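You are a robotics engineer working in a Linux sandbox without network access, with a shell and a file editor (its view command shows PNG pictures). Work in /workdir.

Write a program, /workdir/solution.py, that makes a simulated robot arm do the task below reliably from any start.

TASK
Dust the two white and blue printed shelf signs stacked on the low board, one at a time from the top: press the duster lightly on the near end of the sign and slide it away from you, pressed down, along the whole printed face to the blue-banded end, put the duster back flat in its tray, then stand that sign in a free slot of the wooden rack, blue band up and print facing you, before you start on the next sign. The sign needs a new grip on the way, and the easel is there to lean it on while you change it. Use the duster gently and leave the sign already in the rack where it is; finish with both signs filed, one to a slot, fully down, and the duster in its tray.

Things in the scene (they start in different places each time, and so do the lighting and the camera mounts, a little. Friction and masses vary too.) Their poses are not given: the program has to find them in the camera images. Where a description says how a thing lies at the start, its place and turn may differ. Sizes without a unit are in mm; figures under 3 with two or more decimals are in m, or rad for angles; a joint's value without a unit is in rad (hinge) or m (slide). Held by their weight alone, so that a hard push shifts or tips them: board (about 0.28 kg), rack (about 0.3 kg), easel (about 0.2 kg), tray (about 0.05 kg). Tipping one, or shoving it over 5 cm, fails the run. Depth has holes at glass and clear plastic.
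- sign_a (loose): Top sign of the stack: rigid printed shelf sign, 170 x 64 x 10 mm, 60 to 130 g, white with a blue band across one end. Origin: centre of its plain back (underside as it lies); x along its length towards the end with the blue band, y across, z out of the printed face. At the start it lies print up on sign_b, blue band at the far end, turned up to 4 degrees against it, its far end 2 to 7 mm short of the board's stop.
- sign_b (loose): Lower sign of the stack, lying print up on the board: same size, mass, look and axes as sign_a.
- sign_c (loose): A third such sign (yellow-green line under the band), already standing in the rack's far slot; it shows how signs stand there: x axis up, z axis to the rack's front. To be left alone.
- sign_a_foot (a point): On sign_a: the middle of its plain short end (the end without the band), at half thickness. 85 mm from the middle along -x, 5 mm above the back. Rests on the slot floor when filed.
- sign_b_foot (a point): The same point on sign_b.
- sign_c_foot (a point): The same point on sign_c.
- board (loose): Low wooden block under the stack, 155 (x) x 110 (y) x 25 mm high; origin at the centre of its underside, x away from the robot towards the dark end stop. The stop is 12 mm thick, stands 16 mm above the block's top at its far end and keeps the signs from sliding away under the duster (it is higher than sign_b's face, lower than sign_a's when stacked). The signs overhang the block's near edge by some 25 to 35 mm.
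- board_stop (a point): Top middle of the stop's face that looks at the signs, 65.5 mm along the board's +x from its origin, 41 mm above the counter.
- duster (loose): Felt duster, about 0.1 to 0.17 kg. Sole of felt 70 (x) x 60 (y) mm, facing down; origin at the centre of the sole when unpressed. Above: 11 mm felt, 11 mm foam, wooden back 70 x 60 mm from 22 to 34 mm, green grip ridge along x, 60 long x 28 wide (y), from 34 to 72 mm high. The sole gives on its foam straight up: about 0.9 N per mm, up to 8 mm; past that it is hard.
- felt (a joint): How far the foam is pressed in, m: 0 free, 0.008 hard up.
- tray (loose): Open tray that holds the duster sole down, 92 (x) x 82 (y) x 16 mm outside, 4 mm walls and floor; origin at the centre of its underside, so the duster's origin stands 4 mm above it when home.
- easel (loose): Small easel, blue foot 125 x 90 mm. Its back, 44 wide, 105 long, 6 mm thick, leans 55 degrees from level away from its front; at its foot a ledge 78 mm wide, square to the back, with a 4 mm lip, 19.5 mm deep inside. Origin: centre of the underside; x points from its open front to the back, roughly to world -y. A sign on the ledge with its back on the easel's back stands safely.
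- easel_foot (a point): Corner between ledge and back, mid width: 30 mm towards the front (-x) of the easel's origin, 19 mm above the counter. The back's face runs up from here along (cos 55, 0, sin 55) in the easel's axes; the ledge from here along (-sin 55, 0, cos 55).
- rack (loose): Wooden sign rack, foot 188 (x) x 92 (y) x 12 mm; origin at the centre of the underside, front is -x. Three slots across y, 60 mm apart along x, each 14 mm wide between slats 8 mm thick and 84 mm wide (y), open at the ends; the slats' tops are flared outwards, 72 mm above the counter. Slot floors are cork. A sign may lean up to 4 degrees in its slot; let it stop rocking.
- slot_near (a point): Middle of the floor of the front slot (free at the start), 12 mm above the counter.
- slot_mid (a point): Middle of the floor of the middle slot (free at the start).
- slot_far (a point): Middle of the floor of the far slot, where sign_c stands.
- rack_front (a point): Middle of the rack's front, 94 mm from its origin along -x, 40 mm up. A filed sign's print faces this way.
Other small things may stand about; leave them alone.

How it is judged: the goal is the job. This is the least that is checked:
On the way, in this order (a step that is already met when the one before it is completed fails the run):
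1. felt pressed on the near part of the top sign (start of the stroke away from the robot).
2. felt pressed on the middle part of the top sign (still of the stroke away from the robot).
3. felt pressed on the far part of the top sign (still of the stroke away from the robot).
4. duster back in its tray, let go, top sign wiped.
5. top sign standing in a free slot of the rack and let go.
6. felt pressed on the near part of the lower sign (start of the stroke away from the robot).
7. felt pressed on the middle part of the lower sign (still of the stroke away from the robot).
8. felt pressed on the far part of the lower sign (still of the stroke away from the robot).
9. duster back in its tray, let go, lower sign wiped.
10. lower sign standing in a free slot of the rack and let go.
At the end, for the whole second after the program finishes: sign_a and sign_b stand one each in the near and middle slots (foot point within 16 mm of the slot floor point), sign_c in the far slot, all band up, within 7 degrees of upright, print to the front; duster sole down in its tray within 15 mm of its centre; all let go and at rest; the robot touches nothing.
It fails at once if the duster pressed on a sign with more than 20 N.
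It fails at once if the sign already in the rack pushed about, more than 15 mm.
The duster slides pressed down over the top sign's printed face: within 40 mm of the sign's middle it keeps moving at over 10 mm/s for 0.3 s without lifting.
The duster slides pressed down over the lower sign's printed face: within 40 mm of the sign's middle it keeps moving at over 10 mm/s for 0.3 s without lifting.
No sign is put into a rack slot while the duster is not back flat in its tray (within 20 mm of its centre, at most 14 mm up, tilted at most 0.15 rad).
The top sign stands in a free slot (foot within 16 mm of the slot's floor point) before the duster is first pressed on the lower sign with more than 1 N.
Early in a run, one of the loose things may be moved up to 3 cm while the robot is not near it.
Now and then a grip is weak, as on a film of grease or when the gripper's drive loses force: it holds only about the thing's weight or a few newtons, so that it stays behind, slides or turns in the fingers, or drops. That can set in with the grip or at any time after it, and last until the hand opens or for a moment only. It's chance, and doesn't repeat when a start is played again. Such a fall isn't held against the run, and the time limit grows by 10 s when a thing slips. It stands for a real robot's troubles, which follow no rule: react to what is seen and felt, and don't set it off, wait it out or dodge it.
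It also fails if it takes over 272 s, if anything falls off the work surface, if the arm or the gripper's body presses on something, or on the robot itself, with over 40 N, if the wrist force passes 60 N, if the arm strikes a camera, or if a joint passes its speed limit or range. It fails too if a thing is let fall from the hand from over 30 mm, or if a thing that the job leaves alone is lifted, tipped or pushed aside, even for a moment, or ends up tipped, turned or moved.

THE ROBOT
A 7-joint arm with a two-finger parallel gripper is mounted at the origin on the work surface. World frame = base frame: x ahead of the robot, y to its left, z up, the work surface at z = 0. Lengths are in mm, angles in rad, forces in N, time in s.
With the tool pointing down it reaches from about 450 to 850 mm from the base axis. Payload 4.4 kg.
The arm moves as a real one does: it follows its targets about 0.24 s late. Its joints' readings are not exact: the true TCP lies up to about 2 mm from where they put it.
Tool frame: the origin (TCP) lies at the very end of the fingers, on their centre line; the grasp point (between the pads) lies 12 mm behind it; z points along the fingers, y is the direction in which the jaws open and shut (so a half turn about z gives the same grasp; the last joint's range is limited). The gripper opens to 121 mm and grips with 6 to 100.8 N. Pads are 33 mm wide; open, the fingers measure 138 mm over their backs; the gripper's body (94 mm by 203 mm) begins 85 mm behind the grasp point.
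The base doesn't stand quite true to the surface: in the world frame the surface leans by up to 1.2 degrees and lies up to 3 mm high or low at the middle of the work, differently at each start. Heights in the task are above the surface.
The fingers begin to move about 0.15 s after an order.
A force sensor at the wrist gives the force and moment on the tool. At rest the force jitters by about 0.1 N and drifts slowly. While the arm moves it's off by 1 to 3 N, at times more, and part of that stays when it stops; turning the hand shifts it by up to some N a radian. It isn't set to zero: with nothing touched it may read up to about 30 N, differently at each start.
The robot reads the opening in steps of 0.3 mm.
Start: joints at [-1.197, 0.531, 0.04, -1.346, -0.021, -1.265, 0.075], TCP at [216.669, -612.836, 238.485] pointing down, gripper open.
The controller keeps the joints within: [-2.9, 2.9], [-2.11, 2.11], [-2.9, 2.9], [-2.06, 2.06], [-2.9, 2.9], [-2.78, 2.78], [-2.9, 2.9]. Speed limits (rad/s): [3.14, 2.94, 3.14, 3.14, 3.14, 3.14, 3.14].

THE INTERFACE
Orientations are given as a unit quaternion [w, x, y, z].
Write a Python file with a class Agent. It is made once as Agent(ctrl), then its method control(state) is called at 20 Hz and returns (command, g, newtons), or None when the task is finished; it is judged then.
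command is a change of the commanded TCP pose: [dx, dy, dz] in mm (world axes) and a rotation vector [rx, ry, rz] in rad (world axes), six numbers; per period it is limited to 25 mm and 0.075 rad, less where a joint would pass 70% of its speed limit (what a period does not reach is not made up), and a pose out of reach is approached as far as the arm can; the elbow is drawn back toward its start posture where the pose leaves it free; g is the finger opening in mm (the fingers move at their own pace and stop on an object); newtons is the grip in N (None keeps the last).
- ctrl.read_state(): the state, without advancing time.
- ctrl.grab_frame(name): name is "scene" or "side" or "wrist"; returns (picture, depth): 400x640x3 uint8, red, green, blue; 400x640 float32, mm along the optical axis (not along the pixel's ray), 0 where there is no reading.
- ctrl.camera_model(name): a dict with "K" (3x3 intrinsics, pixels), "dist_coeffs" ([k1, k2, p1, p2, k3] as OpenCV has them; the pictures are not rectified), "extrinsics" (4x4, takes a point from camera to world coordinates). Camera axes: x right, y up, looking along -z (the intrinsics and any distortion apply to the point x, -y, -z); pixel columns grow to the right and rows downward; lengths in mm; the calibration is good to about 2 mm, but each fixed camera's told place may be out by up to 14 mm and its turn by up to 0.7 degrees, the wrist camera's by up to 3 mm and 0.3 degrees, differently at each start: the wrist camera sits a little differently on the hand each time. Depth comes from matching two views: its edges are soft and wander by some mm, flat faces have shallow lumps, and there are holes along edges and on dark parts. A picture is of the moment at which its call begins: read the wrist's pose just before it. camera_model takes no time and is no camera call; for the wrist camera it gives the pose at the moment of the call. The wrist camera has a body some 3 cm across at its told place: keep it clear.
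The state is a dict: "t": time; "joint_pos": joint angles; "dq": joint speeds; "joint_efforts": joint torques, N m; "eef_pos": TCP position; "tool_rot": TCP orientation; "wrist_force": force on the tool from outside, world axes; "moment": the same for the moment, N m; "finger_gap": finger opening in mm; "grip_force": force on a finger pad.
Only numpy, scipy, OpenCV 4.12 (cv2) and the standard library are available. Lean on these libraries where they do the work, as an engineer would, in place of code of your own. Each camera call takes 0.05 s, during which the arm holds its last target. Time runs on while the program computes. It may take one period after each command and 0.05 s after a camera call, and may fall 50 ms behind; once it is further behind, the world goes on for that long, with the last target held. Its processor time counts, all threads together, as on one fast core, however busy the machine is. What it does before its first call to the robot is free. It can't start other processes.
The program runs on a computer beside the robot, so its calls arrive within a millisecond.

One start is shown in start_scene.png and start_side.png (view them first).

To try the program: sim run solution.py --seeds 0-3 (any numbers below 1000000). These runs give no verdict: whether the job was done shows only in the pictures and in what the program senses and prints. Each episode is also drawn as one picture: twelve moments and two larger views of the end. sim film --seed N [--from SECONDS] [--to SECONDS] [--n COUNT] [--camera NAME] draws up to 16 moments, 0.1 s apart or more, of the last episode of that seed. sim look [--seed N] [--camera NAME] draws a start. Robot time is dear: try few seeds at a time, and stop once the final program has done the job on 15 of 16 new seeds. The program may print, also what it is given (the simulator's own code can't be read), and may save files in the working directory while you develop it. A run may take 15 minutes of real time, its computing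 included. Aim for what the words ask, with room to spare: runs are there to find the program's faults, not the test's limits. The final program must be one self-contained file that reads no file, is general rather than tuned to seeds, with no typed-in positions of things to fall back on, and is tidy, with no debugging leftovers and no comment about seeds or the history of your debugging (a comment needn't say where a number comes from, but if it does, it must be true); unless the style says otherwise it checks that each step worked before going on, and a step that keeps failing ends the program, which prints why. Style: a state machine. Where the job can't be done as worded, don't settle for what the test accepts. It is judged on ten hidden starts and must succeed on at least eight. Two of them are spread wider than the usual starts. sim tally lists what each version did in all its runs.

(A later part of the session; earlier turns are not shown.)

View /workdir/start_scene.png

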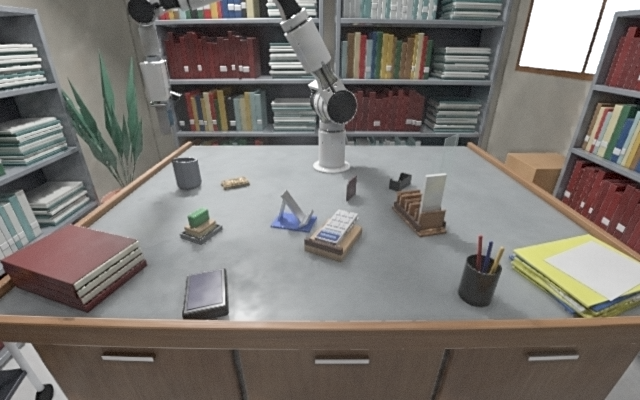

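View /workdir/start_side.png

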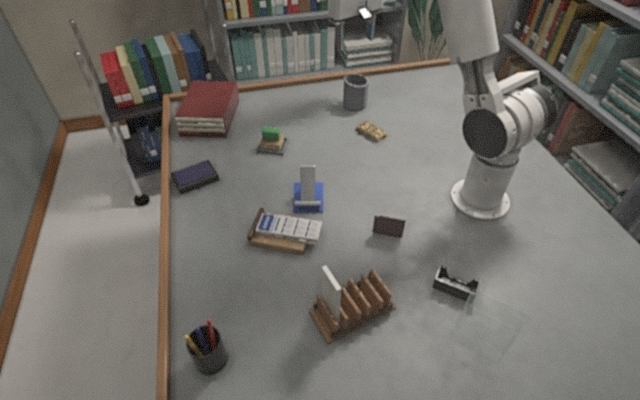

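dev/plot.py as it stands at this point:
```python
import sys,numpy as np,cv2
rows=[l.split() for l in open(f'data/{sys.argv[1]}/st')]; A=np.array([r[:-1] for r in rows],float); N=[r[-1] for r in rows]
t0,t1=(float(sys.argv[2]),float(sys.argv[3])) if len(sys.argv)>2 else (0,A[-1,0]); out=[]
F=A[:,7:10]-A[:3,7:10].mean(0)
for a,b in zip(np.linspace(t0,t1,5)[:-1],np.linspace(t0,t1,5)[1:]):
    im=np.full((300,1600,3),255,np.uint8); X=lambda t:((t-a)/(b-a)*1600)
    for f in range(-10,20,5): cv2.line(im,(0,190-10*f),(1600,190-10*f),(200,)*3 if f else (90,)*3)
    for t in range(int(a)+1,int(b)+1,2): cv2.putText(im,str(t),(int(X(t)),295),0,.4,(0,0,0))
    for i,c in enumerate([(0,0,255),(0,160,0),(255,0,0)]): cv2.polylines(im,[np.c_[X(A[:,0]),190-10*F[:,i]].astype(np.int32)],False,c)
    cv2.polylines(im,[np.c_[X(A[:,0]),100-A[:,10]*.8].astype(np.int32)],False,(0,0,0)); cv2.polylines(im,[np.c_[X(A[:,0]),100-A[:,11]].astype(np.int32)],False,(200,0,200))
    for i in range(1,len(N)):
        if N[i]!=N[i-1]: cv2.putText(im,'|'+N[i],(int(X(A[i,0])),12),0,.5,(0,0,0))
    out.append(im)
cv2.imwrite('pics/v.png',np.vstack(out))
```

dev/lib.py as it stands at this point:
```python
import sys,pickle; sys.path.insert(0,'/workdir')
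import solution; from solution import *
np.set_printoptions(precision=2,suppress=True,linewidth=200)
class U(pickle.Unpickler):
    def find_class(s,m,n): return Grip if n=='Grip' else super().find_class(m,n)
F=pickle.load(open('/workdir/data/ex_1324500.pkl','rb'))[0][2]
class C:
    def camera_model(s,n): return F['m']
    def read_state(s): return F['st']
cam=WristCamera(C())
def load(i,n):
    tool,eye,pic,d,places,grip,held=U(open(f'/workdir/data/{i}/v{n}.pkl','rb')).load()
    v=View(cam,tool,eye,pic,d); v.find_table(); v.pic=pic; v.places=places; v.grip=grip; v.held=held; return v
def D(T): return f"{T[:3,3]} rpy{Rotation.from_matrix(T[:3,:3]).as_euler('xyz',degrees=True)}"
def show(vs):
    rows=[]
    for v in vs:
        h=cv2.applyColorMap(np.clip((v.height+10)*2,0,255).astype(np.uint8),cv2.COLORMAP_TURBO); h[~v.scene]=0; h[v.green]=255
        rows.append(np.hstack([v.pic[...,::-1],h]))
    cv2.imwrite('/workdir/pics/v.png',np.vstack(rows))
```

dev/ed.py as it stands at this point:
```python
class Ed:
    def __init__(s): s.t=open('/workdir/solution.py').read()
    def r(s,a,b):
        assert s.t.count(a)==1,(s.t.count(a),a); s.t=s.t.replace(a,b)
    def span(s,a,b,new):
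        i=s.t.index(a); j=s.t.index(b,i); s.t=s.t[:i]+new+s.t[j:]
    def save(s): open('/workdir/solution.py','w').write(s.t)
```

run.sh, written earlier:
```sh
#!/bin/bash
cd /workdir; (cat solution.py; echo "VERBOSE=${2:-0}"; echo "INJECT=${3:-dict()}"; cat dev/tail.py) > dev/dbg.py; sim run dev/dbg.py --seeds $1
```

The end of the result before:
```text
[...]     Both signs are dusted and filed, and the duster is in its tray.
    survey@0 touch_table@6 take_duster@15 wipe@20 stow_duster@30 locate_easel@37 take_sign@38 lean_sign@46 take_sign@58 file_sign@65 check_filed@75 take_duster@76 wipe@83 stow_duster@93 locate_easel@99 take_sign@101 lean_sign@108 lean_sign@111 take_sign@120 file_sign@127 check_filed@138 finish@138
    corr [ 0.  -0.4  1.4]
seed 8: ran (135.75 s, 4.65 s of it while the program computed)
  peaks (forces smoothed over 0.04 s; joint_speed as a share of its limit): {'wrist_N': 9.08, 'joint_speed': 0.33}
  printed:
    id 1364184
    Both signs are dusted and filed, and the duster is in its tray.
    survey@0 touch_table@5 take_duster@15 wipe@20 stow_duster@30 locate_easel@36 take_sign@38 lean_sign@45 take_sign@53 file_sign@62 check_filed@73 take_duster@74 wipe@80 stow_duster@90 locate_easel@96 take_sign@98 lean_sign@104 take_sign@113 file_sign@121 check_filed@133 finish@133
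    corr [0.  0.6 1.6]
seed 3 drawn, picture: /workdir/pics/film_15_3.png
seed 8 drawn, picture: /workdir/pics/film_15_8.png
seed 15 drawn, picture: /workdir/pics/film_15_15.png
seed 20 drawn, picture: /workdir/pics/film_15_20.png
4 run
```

```bash
cd /workdir; cat > dev/weak.py <<'E'
import sys,numpy as np
for i in sys.argv[1:]:
    rows=[l.split() for l in open(f'/workdir/data/{i}/st')]; A=np.array([r[:-1] for r in rows],float)
    g=A[:,11]; w=(g>.3)&(np.min(abs(g[:,None]-[18,20,45]),1)>1.5)&(np.abs(np.gradient(A[:,10]))<.5); k=0
    while k<len(w):
        j=k
        while j<len(w) and w[j]: j+=1
        if j-k>=3 and rows[k][-1]!='touch_table':
            z=k
            while z>0 and g[z]>.3: z-=1
            print(i,rows[k][-1],'t=%.1f..%.1f'%(A[k,0],A[j-1,0]),'since grip %.1f'%(A[k,0]-A[z,0]),'force',np.median(g[k:j]),'gap',A[k,10])
        k=j+1
E
python3 dev/weak.py $(ls data | grep -v ex); grep -E '^(4[1-9]|5|6)[0-9]*\.' data/1328319/log | cut -c1-180;  grep -E '^(10[0-9]|11[0-9])\.' data/1332819/log | cut -c1-180; python3 dev/plot.py 1328319 40 84; cp pics/v.png pics/w.png; n=$(grep FAILED data/1332819/log | grep -oP 'v\K[0-9]+'); cd dev; python3 -c "
from lib import *
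show([load(1332819,$n),load(1332819,$n+1)])"
```

View /workdir/pics/w.png

View /workdir/pics/v.png

```text
1328319 lean_sign t=51.6..59.8 since grip 3.8 force 12.84 gap 63.21
1332175 take_duster t=19.6..37.6 since grip 0.1 force 39.97 gap 27.99
1332175 take_sign t=46.0..53.6 since grip 0.1 force 40.0 gap 63.51
1332175 take_sign t=61.0..73.1 since grip 0.1 force 39.98 gap 9.93
1332175 take_duster t=82.9..100.0 since grip 0.1 force 40.0 gap 27.99
1332175 take_sign t=108.2..115.8 since grip 0.1 force 40.0 gap 63.51
1332175 take_sign t=123.3..135.1 since grip 0.1 force 39.97 gap 9.93
1336478 take_duster t=23.3..37.4 since grip 0.1 force 40.0 gap 27.99
1336478 take_sign t=43.9..52.4 since grip 0.1 force 39.98 gap 63.81
1336478 take_sign t=60.9..70.8 since grip 0.1 force 40.0 gap 9.93
1336478 take_duster t=79.3..93.5 since grip 0.1 force 40.0 gap 27.99
1336478 take_sign t=100.2..108.3 since grip 0.1 force 40.0 gap 63.51
1336478 take_sign t=116.1..125.8 since grip 0.1 force 40.0 gap 9.93
1338731 take_duster t=17.1..34.5 since grip 0.1 force 39.83 gap 27.99
1338731 take_sign t=41.7..49.4 since grip 0.1 force 40.0 gap 63.51
1338731 take_sign t=56.4..56.6 since grip 0.1 force 39.98 gap 9.93
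1338731 take_sign t=56.7..65.7 since grip 0.5 force 40.0 gap 9.93
1338731 take_duster t=74.3..91.7 since grip 0.1 force 38.57 gap 28.59
1338731 take_sign t=98.9..106.7 since grip 0.1 force 40.0 gap 63.51
1338731 take_sign t=113.6..123.1 since grip 0.1 force 39.98 gap 9.93
5.3 v4 duster None
5.3 == touch_table
42.6 v14 signs [('[567.7 -76.6  38.9] rpy[-0.2 -0.3 11.7]', True)]
42.6 plan ('[-11.1   0.   10. ] rpy[180.  30.   0.]', array([-0. ,  0.9,  0. , -1.3, -0.1, -1.4, -0.2]))
47.5 probe None of 2.5
48.8 == lean_sign
51.8 v15 hold [ 2.   0.  -0.2] rpy[ 0.  -0.1  0. ] 63.510999999999996
51.8 v15 easel [ 438.2 -358.1    6.3] rpy[   0.6   -0.3 -107.7] moved [ 0.2 -0.1  1. ]
56.2 v16 hold [-0.1 -0.  -1.1] rpy[-0.   5.1 -0. ] 63.510999999999996
59.7 probe 4.4 of 8
60.0 == recover_drop
62.1 == take_sign
64.7 v17 signs [('[ 420.2 -377.    95.3] rpy[   1.1  -55.1 -110. ]', True), ('[571.3 -76.8  29.5] rpy[-0.5 -0.5 13.6]', True)]
64.7 plan ('[47.  0.  5.] rpy[-90.   0.  90.]', array([-1. ,  0.8,  0. , -1.4,  0.5, -1.5, -0.8]))
69.2 == file_sign
100.7 v28 easel [ 445.8 -184.8   -3.1] rpy[   0.9    0.9 -106.8] moved [ 0.7 -0.5 -1.1]
100.7 == take_sign
102.2 v29 signs [('[589.7  47.3  26. ] rpy[ 0.3 -1.1 12.9]', True), ('[514.2 263.7 100.8] rpy[ -47.1  -88.9 -137. ]', False)]
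102.2 plan ('[-56.5   0.   16.1] rpy[180.  60.   0.]', array([ 0.2,  1.3,  0. , -0.8, -0.1, -2.1, -0.1]))
107.0 probe None of 2.5
108.2 == lean_sign
110.6 v30 hold [2.4 0.  0.5] rpy[-0.   0.4 -0. ] 63.21
110.6 v30 easel FAILED
110.6 == lean_sign
111.4 v31 hold [2.6 0.  0.5] rpy[-0.   0.5 -0. ] 63.21
111.4 v31 easel [ 446.9 -184.5   -2. ] rpy[   0.8    0.9 -106.4] moved [-0.5  1.   1.1]
115.6 v32 hold [2.6 0.  0.5] rpy[-0.   0.5 -0. ] 63.21
118.7 probe 3.0 of 8
```

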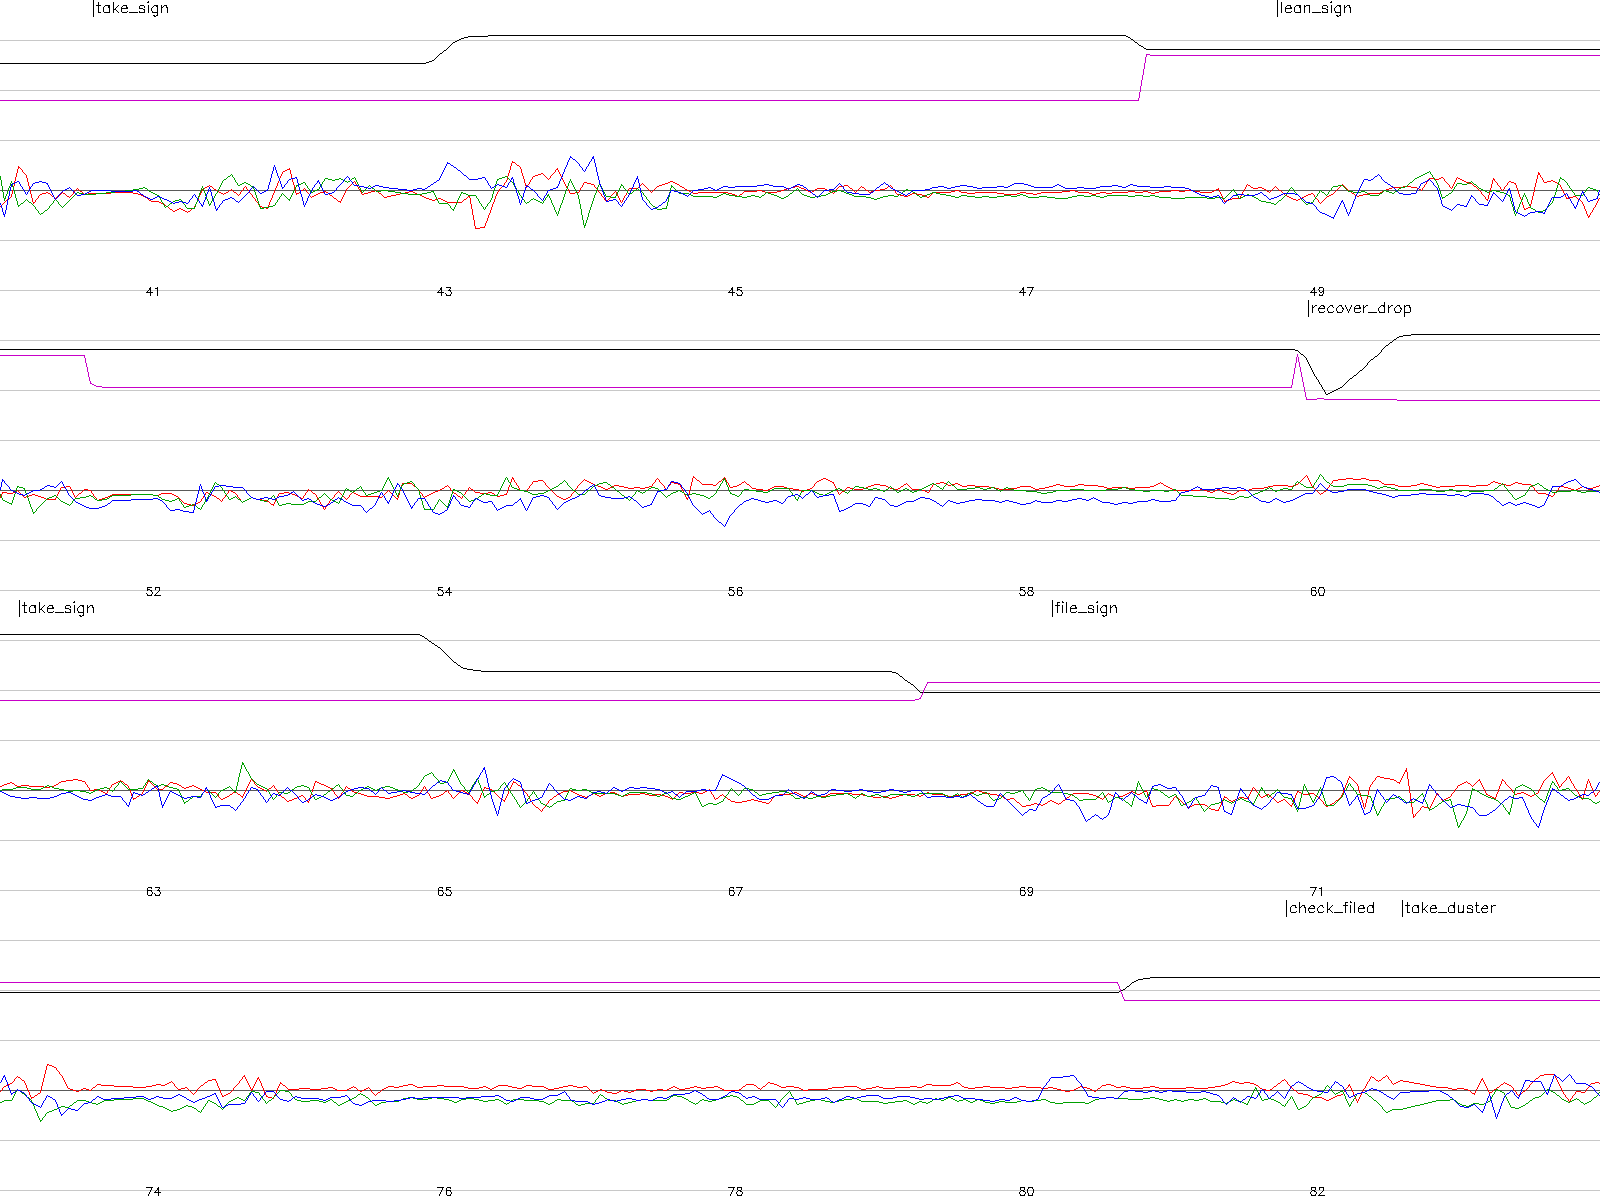

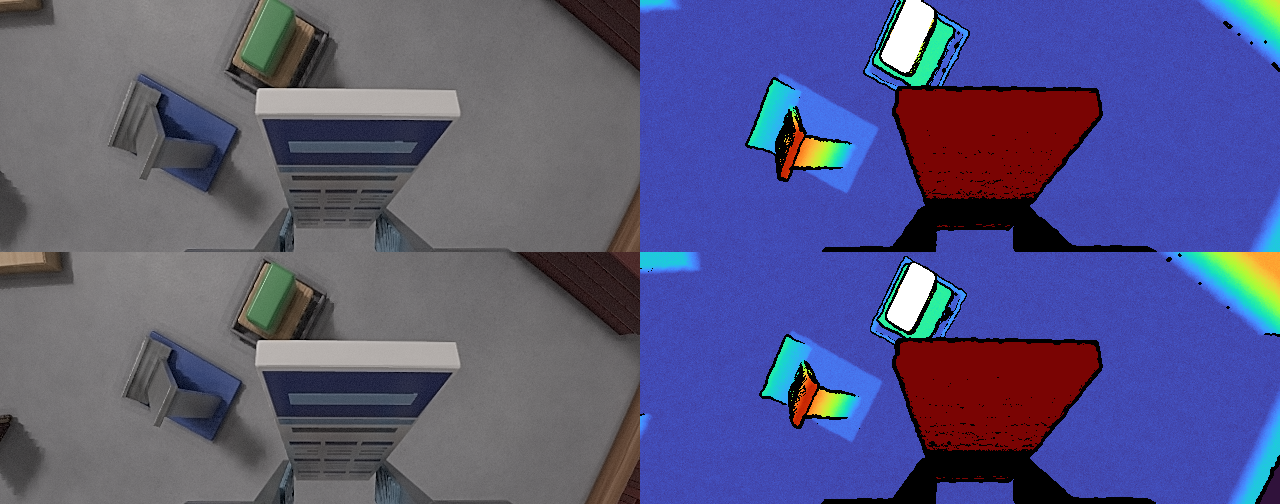

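```bash
cd /workdir/dev; python3 - <<'E'
from ed import Ed
e=Ed()
e.r("""            if tools:
""","""            if name == "easel":     # from behind, its back is seen edge on
                tools = [T for T in tools if (inv(self.places[name]) @ T @ self.camera.mount)[0, 3] < 70]
            if tools:
""")
e.r("        if self.grip.face is Z:\n            yield from self.locate_past","        if self.grip.face is Z and (self.retries or len(self.free_slots()) > 1):     # it may have been moved\n            yield from self.locate_past")
e.save()
E
cd ..; dev/run.sh 1,8,14,21 0 "{'1338731':('file_sign',1.7),'1364184':('file_sign',3.9),'1336175':('wipe',1.0),'1332175':('lean_sign',3.0)}"
```

```text
seed 1: ran (96.02 s, 4.78 s of it while the program computed)
  peaks (forces smoothed over 0.04 s; joint_speed as a share of its limit): {'wrist_N': 16.73, 'joint_speed': 0.45}
  printed:
    id 1338731
    8.8 s, touch_table: the spot to be touched is not bare
    INJECT 64.4
    65.1 s, file_sign: it slipped out of the fingers
    68.0 s, take_sign: no grip on the sign has reach and room
    70.3 s, take_sign: no grip on the sign has reach and room
    77.5 s, take_sign: the sign is not in sight
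    86.1 s, take_sign: the sign is not in sight
    94.7 s, take_sign: the sign is not in sight
    Giving up: take_sign keeps failing (the sign is not in sight).
    survey@0 touch_table@5 touch_table@9 take_duster@15 wipe@20 stow_duster@31 locate_easel@39 take_sign@41 lean_sign@47 take_sign@56 file_sign@63 recover_drop@65 take_sign@67 take_sign@68 take_sign@70 take_sign@78 take_sign@86
    corr [ 0.   1.7 -0.3]
seed 8: ran (145.71 s, 3.86 s of it while the program computed)
  peaks (forces smoothed over 0.04 s; joint_speed as a share of its limit): {'wrist_N': 9.09, 'joint_speed': 0.33}
  printed:
    id 1364184
    INJECT 65.6333
    65.9 s, file_sign: what is seen between the fingers cannot be held by them
    66.4 s, file_sign: it slipped out of the fingers
    Both signs are dusted and filed, and the duster is in its tray.
    survey@0 touch_table@5 take_duster@15 wipe@20 stow_duster@30 locate_easel@36 take_sign@38 lean_sign@45 take_sign@53 file_sign@62 file_sign@66 recover_drop@66 take_sign@68 file_sign@75 check_filed@84 take_duster@85 wipe@91 stow_duster@101 locate_easel@107 take_sign@108 lean_sign@115 take_sign@123 file_sign@131 check_filed@143 finish@143
    corr [0.  0.6 1.6]
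seed 14: ran (79.63 s, 2.63 s of it while the program computed)
  peaks (forces smoothed over 0.04 s; joint_speed as a share of its limit): {'wrist_N': 14.22, 'joint_speed': 0.37}
  printed:
    id 1336175
    INJECT 20.425
    20.7 s, wipe: what is seen between the fingers cannot be held by them
    21.2 s, wipe: it slipped out of the fingers
    54.1 s, lean_sign: no viewpoint on the easel is within reach
    54.1 s, lean_sign: no viewpoint on the easel is within reach
    66.8 s, lean_sign: no viewpoint on the easel is within reach
    66.8 s, lean_sign: no viewpoint on the easel is within reach
    78.3 s, lean_sign: no viewpoint on the easel is within reach
    Giving up: lean_sign keeps failing (no viewpoint on the easel is within reach).
    survey@0 touch_table@5 take_duster@14 wipe@19 wipe@21 recover_drop@21 take_duster@23 wipe@28 stow_duster@38 locate_easel@45 take_sign@46 lean_sign@54 lean_sign@54 put_down@54 take_sign@60 lean_sign@67 lean_sign@67 put_down@67 take_sign@71 lean_sign@78
    corr [ 0.  -1.   0.2]
seed 21: ran (165.1 s, 3.45 s of it while the program computed)
  peaks (forces smoothed over 0.04 s; joint_speed as a share of its limit): {'wrist_N': 15.1, 'joint_speed': 0.47}
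  printed:
    id 1332175
    INJECT 54.675
    55.4 s, lean_sign: it slipped out of the fingers
    Both signs are dusted and filed, and the duster is in its tray.
    survey@0 touch_table@5 take_duster@14 wipe@21 stow_duster@33 locate_easel@42 take_sign@43 lean_sign@52 recover_drop@55 take_sign@57 lean_sign@68 take_sign@76 file_sign@84 check_filed@97 take_duster@97 wipe@106 stow_duster@117 locate_easel@125 take_sign@127 lean_sign@134 take_sign@141 file_sign@149 check_filed@162 finish@163
    corr [ 0.  -0.7  0.9]
seed 1 drawn, picture: /workdir/pics/film_19_1.png
seed 8 drawn, picture: /workdir/pics/film_19_8.png
seed 14 drawn, picture: /workdir/pics/film_19_14.png
seed 21 drawn, picture: /workdir/pics/film_19_21.png
4 run
```

```bash
cd /workdir; grep -E '^(6[3-9]|7[0-9])\.' data/1338731/log | cut -c1-220;echo; grep -E '^(6[3-9]|7[0-9]|8[0-4])\.' data/1364184/log | cut -c1-220; echo; grep -E '^(4[5-9]|5|6)[0-9]?\.' data/1336175/log | cut -c1-200; cd dev; python3 -c "
from lib import *
show([load(1338731,n) for n in (5,19,20,21,22)]+[load(1364184,20)])"
```

View /workdir/pics/v.png

```text
65.1 == recover_drop
67.0 == take_sign
68.0 v19 signs [('[622.1  64.6  22.9] rpy[0.5 1.3 1.2]', True), ('[594.8 243.2  45.3] rpy[-88.1  -0.8 109.7]', False), ('[613.9 275.9  97.4] rpy[ 14.2 -88.4  -2.7]', True), ('[39.3 17.1 93.7] rpy[ -12.1  -88.7 -143.9]', 
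68.0 plan None
68.0 plan None
68.0 plan None
68.0 plan None
68.0 plan None
68.0 plan None
68.0 plan None
68.0 plan None
68.0 plan None
68.0 plan None
68.0 == take_sign
70.3 v20 signs [('[595.9 244.3  47.2] rpy[-89.4  -0.4 110.3]', False)]
70.3 plan None
70.3 plan None
70.3 plan None
70.3 plan None
70.3 plan None
70.3 plan None
70.3 plan None
70.3 plan None
70.3 plan None
70.3 plan None
70.3 == take_sign
72.3 v21 signs [('[614.3 274.8  98.1] rpy[ -4.  -88.6  15.3]', True)]
74.6 v22 signs [('[612.3 277.2  96.9] rpy[ -7.2 -87.8  18.3]', True), ('[620.9  65.6  22.3] rpy[-0.3  1.1  0.8]', True)]
76.1 v23 signs [('[619.8  67.7  23.3] rpy[0.2 1.1 1.9]', True)]
77.5 v24 signs [('[620.6  70.2  24.6] rpy[0.1 0.9 0.6]', True), ('[612.7 276.3  99.5] rpy[-50.2 -87.5  62.4]', True)]
77.5 == take_sign

64.6 v18 hold [-2.  -1.1  0. ] rpy[ 0.   0.  -0.2] 9.933
64.6 v18 rack [538.5 272.4   0.4] rpy[-0.1  0.5 -3.6] moved [-2.4  1.4 -1.9]
65.9 == file_sign
66.4 == recover_drop
68.2 == take_sign
69.4 v20 signs [('[542.3  94.6  26. ] rpy[ 0.4  0.4 -0.4]', True), ('[604.1 268.1  98.7] rpy[-29.4 -89.3  24.8]', True), ('[543.6 259.5  99.4] rpy[ 17.5 -89.4 -22.2]', True)]
69.4 plan ('[47.  0.  5.] rpy[-90.   0.  90.]', array([ 0.5,  0.5,  0. , -1.6,  0. , -1. , -1. ]))
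74.8 == file_sign
75.7 v21 hold [-2.5  2.4  0. ] rpy[ 0.   0.  -0.1] 9.933
75.7 v21 rack [538.4 272.8   0.7] rpy[-0.1  0.5 -3.7] moved [-0.1  0.4  0.3]
77.0 v22 hold [-2.5  2.1  0. ] rpy[ 0.  0. -0.] 9.933
82.5 probe 4.6 of 8
83.8 == check_filed
84.6 v23 rack [540.  272.4   0.7] rpy[-0.2  0.5 -3.7] moved [ 1.6 -0.3  0. ]
84.6 == take_duster

5.3 v4 duster [ 580.2 -291.4    3.6] rpy[  0.6   0.6 151.6]
5.3 == touch_table
45.1 v14 duster [ 586.3 -291.7    6.5] rpy[ -0.2  -0.4 -26.6]
45.1 == locate_easel
46.5 v15 easel [ 433.9 -291.6    2.2] rpy[  0.6  -0.2 -94.6] moved [-4.2  1.7  0.2]
46.5 == take_sign
48.1 v16 signs [('[624.8 -55.3  37.5] rpy[-0.3 -0.4 19.9]', True)]
48.1 plan ('[-11.6   0.   13.7] rpy[180.  46.   0.]', array([ 0.1,  1.2,  0. , -0.7, -0.2, -1.9, -0.3]))
52.9 probe None of 2.5
54.1 == lean_sign
54.1 == lean_sign
54.1 == put_down
55.5 v17 hold [1.6 0.  1.6] rpy[ 0.  -0.1  0. ] 62.90899999999999
58.6 probe 4.2 of 8
59.8 == take_sign
61.4 v18 signs [('[557.1  99.8   0.7] rpy[-0.3 -0.4  9.8]', True), ('[627.4 -55.7  26.9] rpy[-0.4 -0.4 22.5]', False)]
61.4 plan ('[-11.6   0.   13.7] rpy[180.  46.   0.]', array([ 0.2,  1.2,  0. , -0.9,  0. , -1.8,  0. ]))
65.6 probe None of 2.5
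66.8 == lean_sign
66.8 == lean_sign
66.8 == put_down
67.0 v19 hold [2.9 0.  1.5] rpy[ 0.  -0.2  0. ] 62.90899999999999
```

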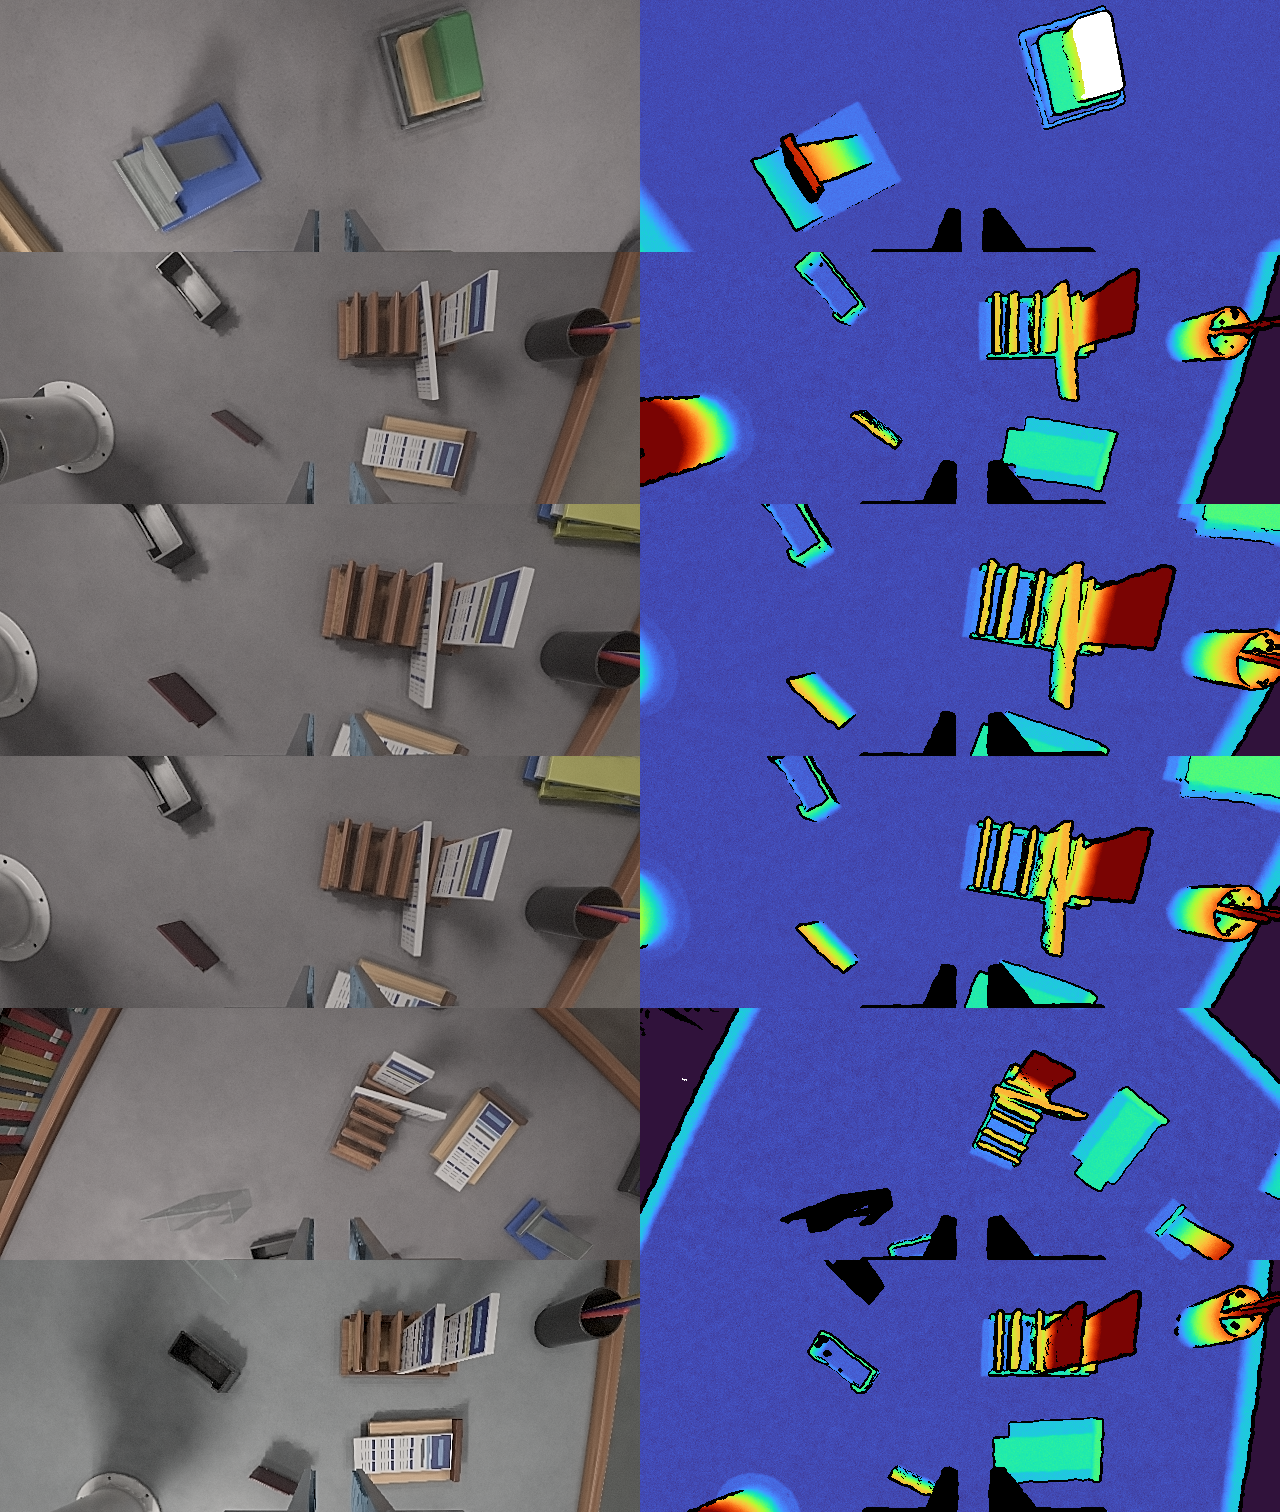

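```bash
cd /workdir/dev; cat > faces.py <<'E'
from lib import *
import glob,re,os
tiles=[]
for lg in sorted(glob.glob('../data/*/log')):
    i=lg.split('/')[2]
    if len(sys.argv)>1 and i not in sys.argv: continue
    for n in re.findall(r'v(\d+) signs',open(lg).read()):
        v=load(i,int(n))
        for s in find_signs(v):
            g=np.stack(np.meshgrid(np.arange(-40,40.),np.arange(95,-95.,-1),[10.]),-1).reshape(-1,3)[:,[1,0,2]]
            uv=cam.project(apply(inv(v.eye)@s.pose,g)).reshape(190,80,2).astype(np.float32)
            t=cv2.remap(v.pic[...,::-1],uv,None,cv2.INTER_LINEAR); t[:6]=(0,255,0) if s.printed else (0,0,255)
            tiles.append(np.vstack([t,cv2.putText(np.zeros((12,80,3),np.uint8),i[2:]+':'+n,(0,10),0,.4,(255,255,255))]))
tiles+= [tiles[0]*0]*(-len(tiles)%20)
cv2.imwrite('../pics/v.png',np.vstack([np.hstack(tiles[k:k+20]) for k in range(0,len(tiles),20)]))
E
python3 faces.py
```

View /workdir/pics/v.png

```text
Traceback (most recent call last):
  File "/workdir/dev/faces.py", line 8, in <module>
    v=load(i,int(n))
  File "/workdir/dev/lib.py", line 12, in load
    tool,eye,pic,d,places,grip,held=U(open(f'/workdir/data/{i}/v{n}.pkl','rb')).load()
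                                    ~~~~~~~~~~~~~~~~~~~~~~~~~~~~~~~~~~~~~~~~~~~~~~~~^^
TypeError: Grip.__new__() missing 1 required positional argument: 'hull'
```

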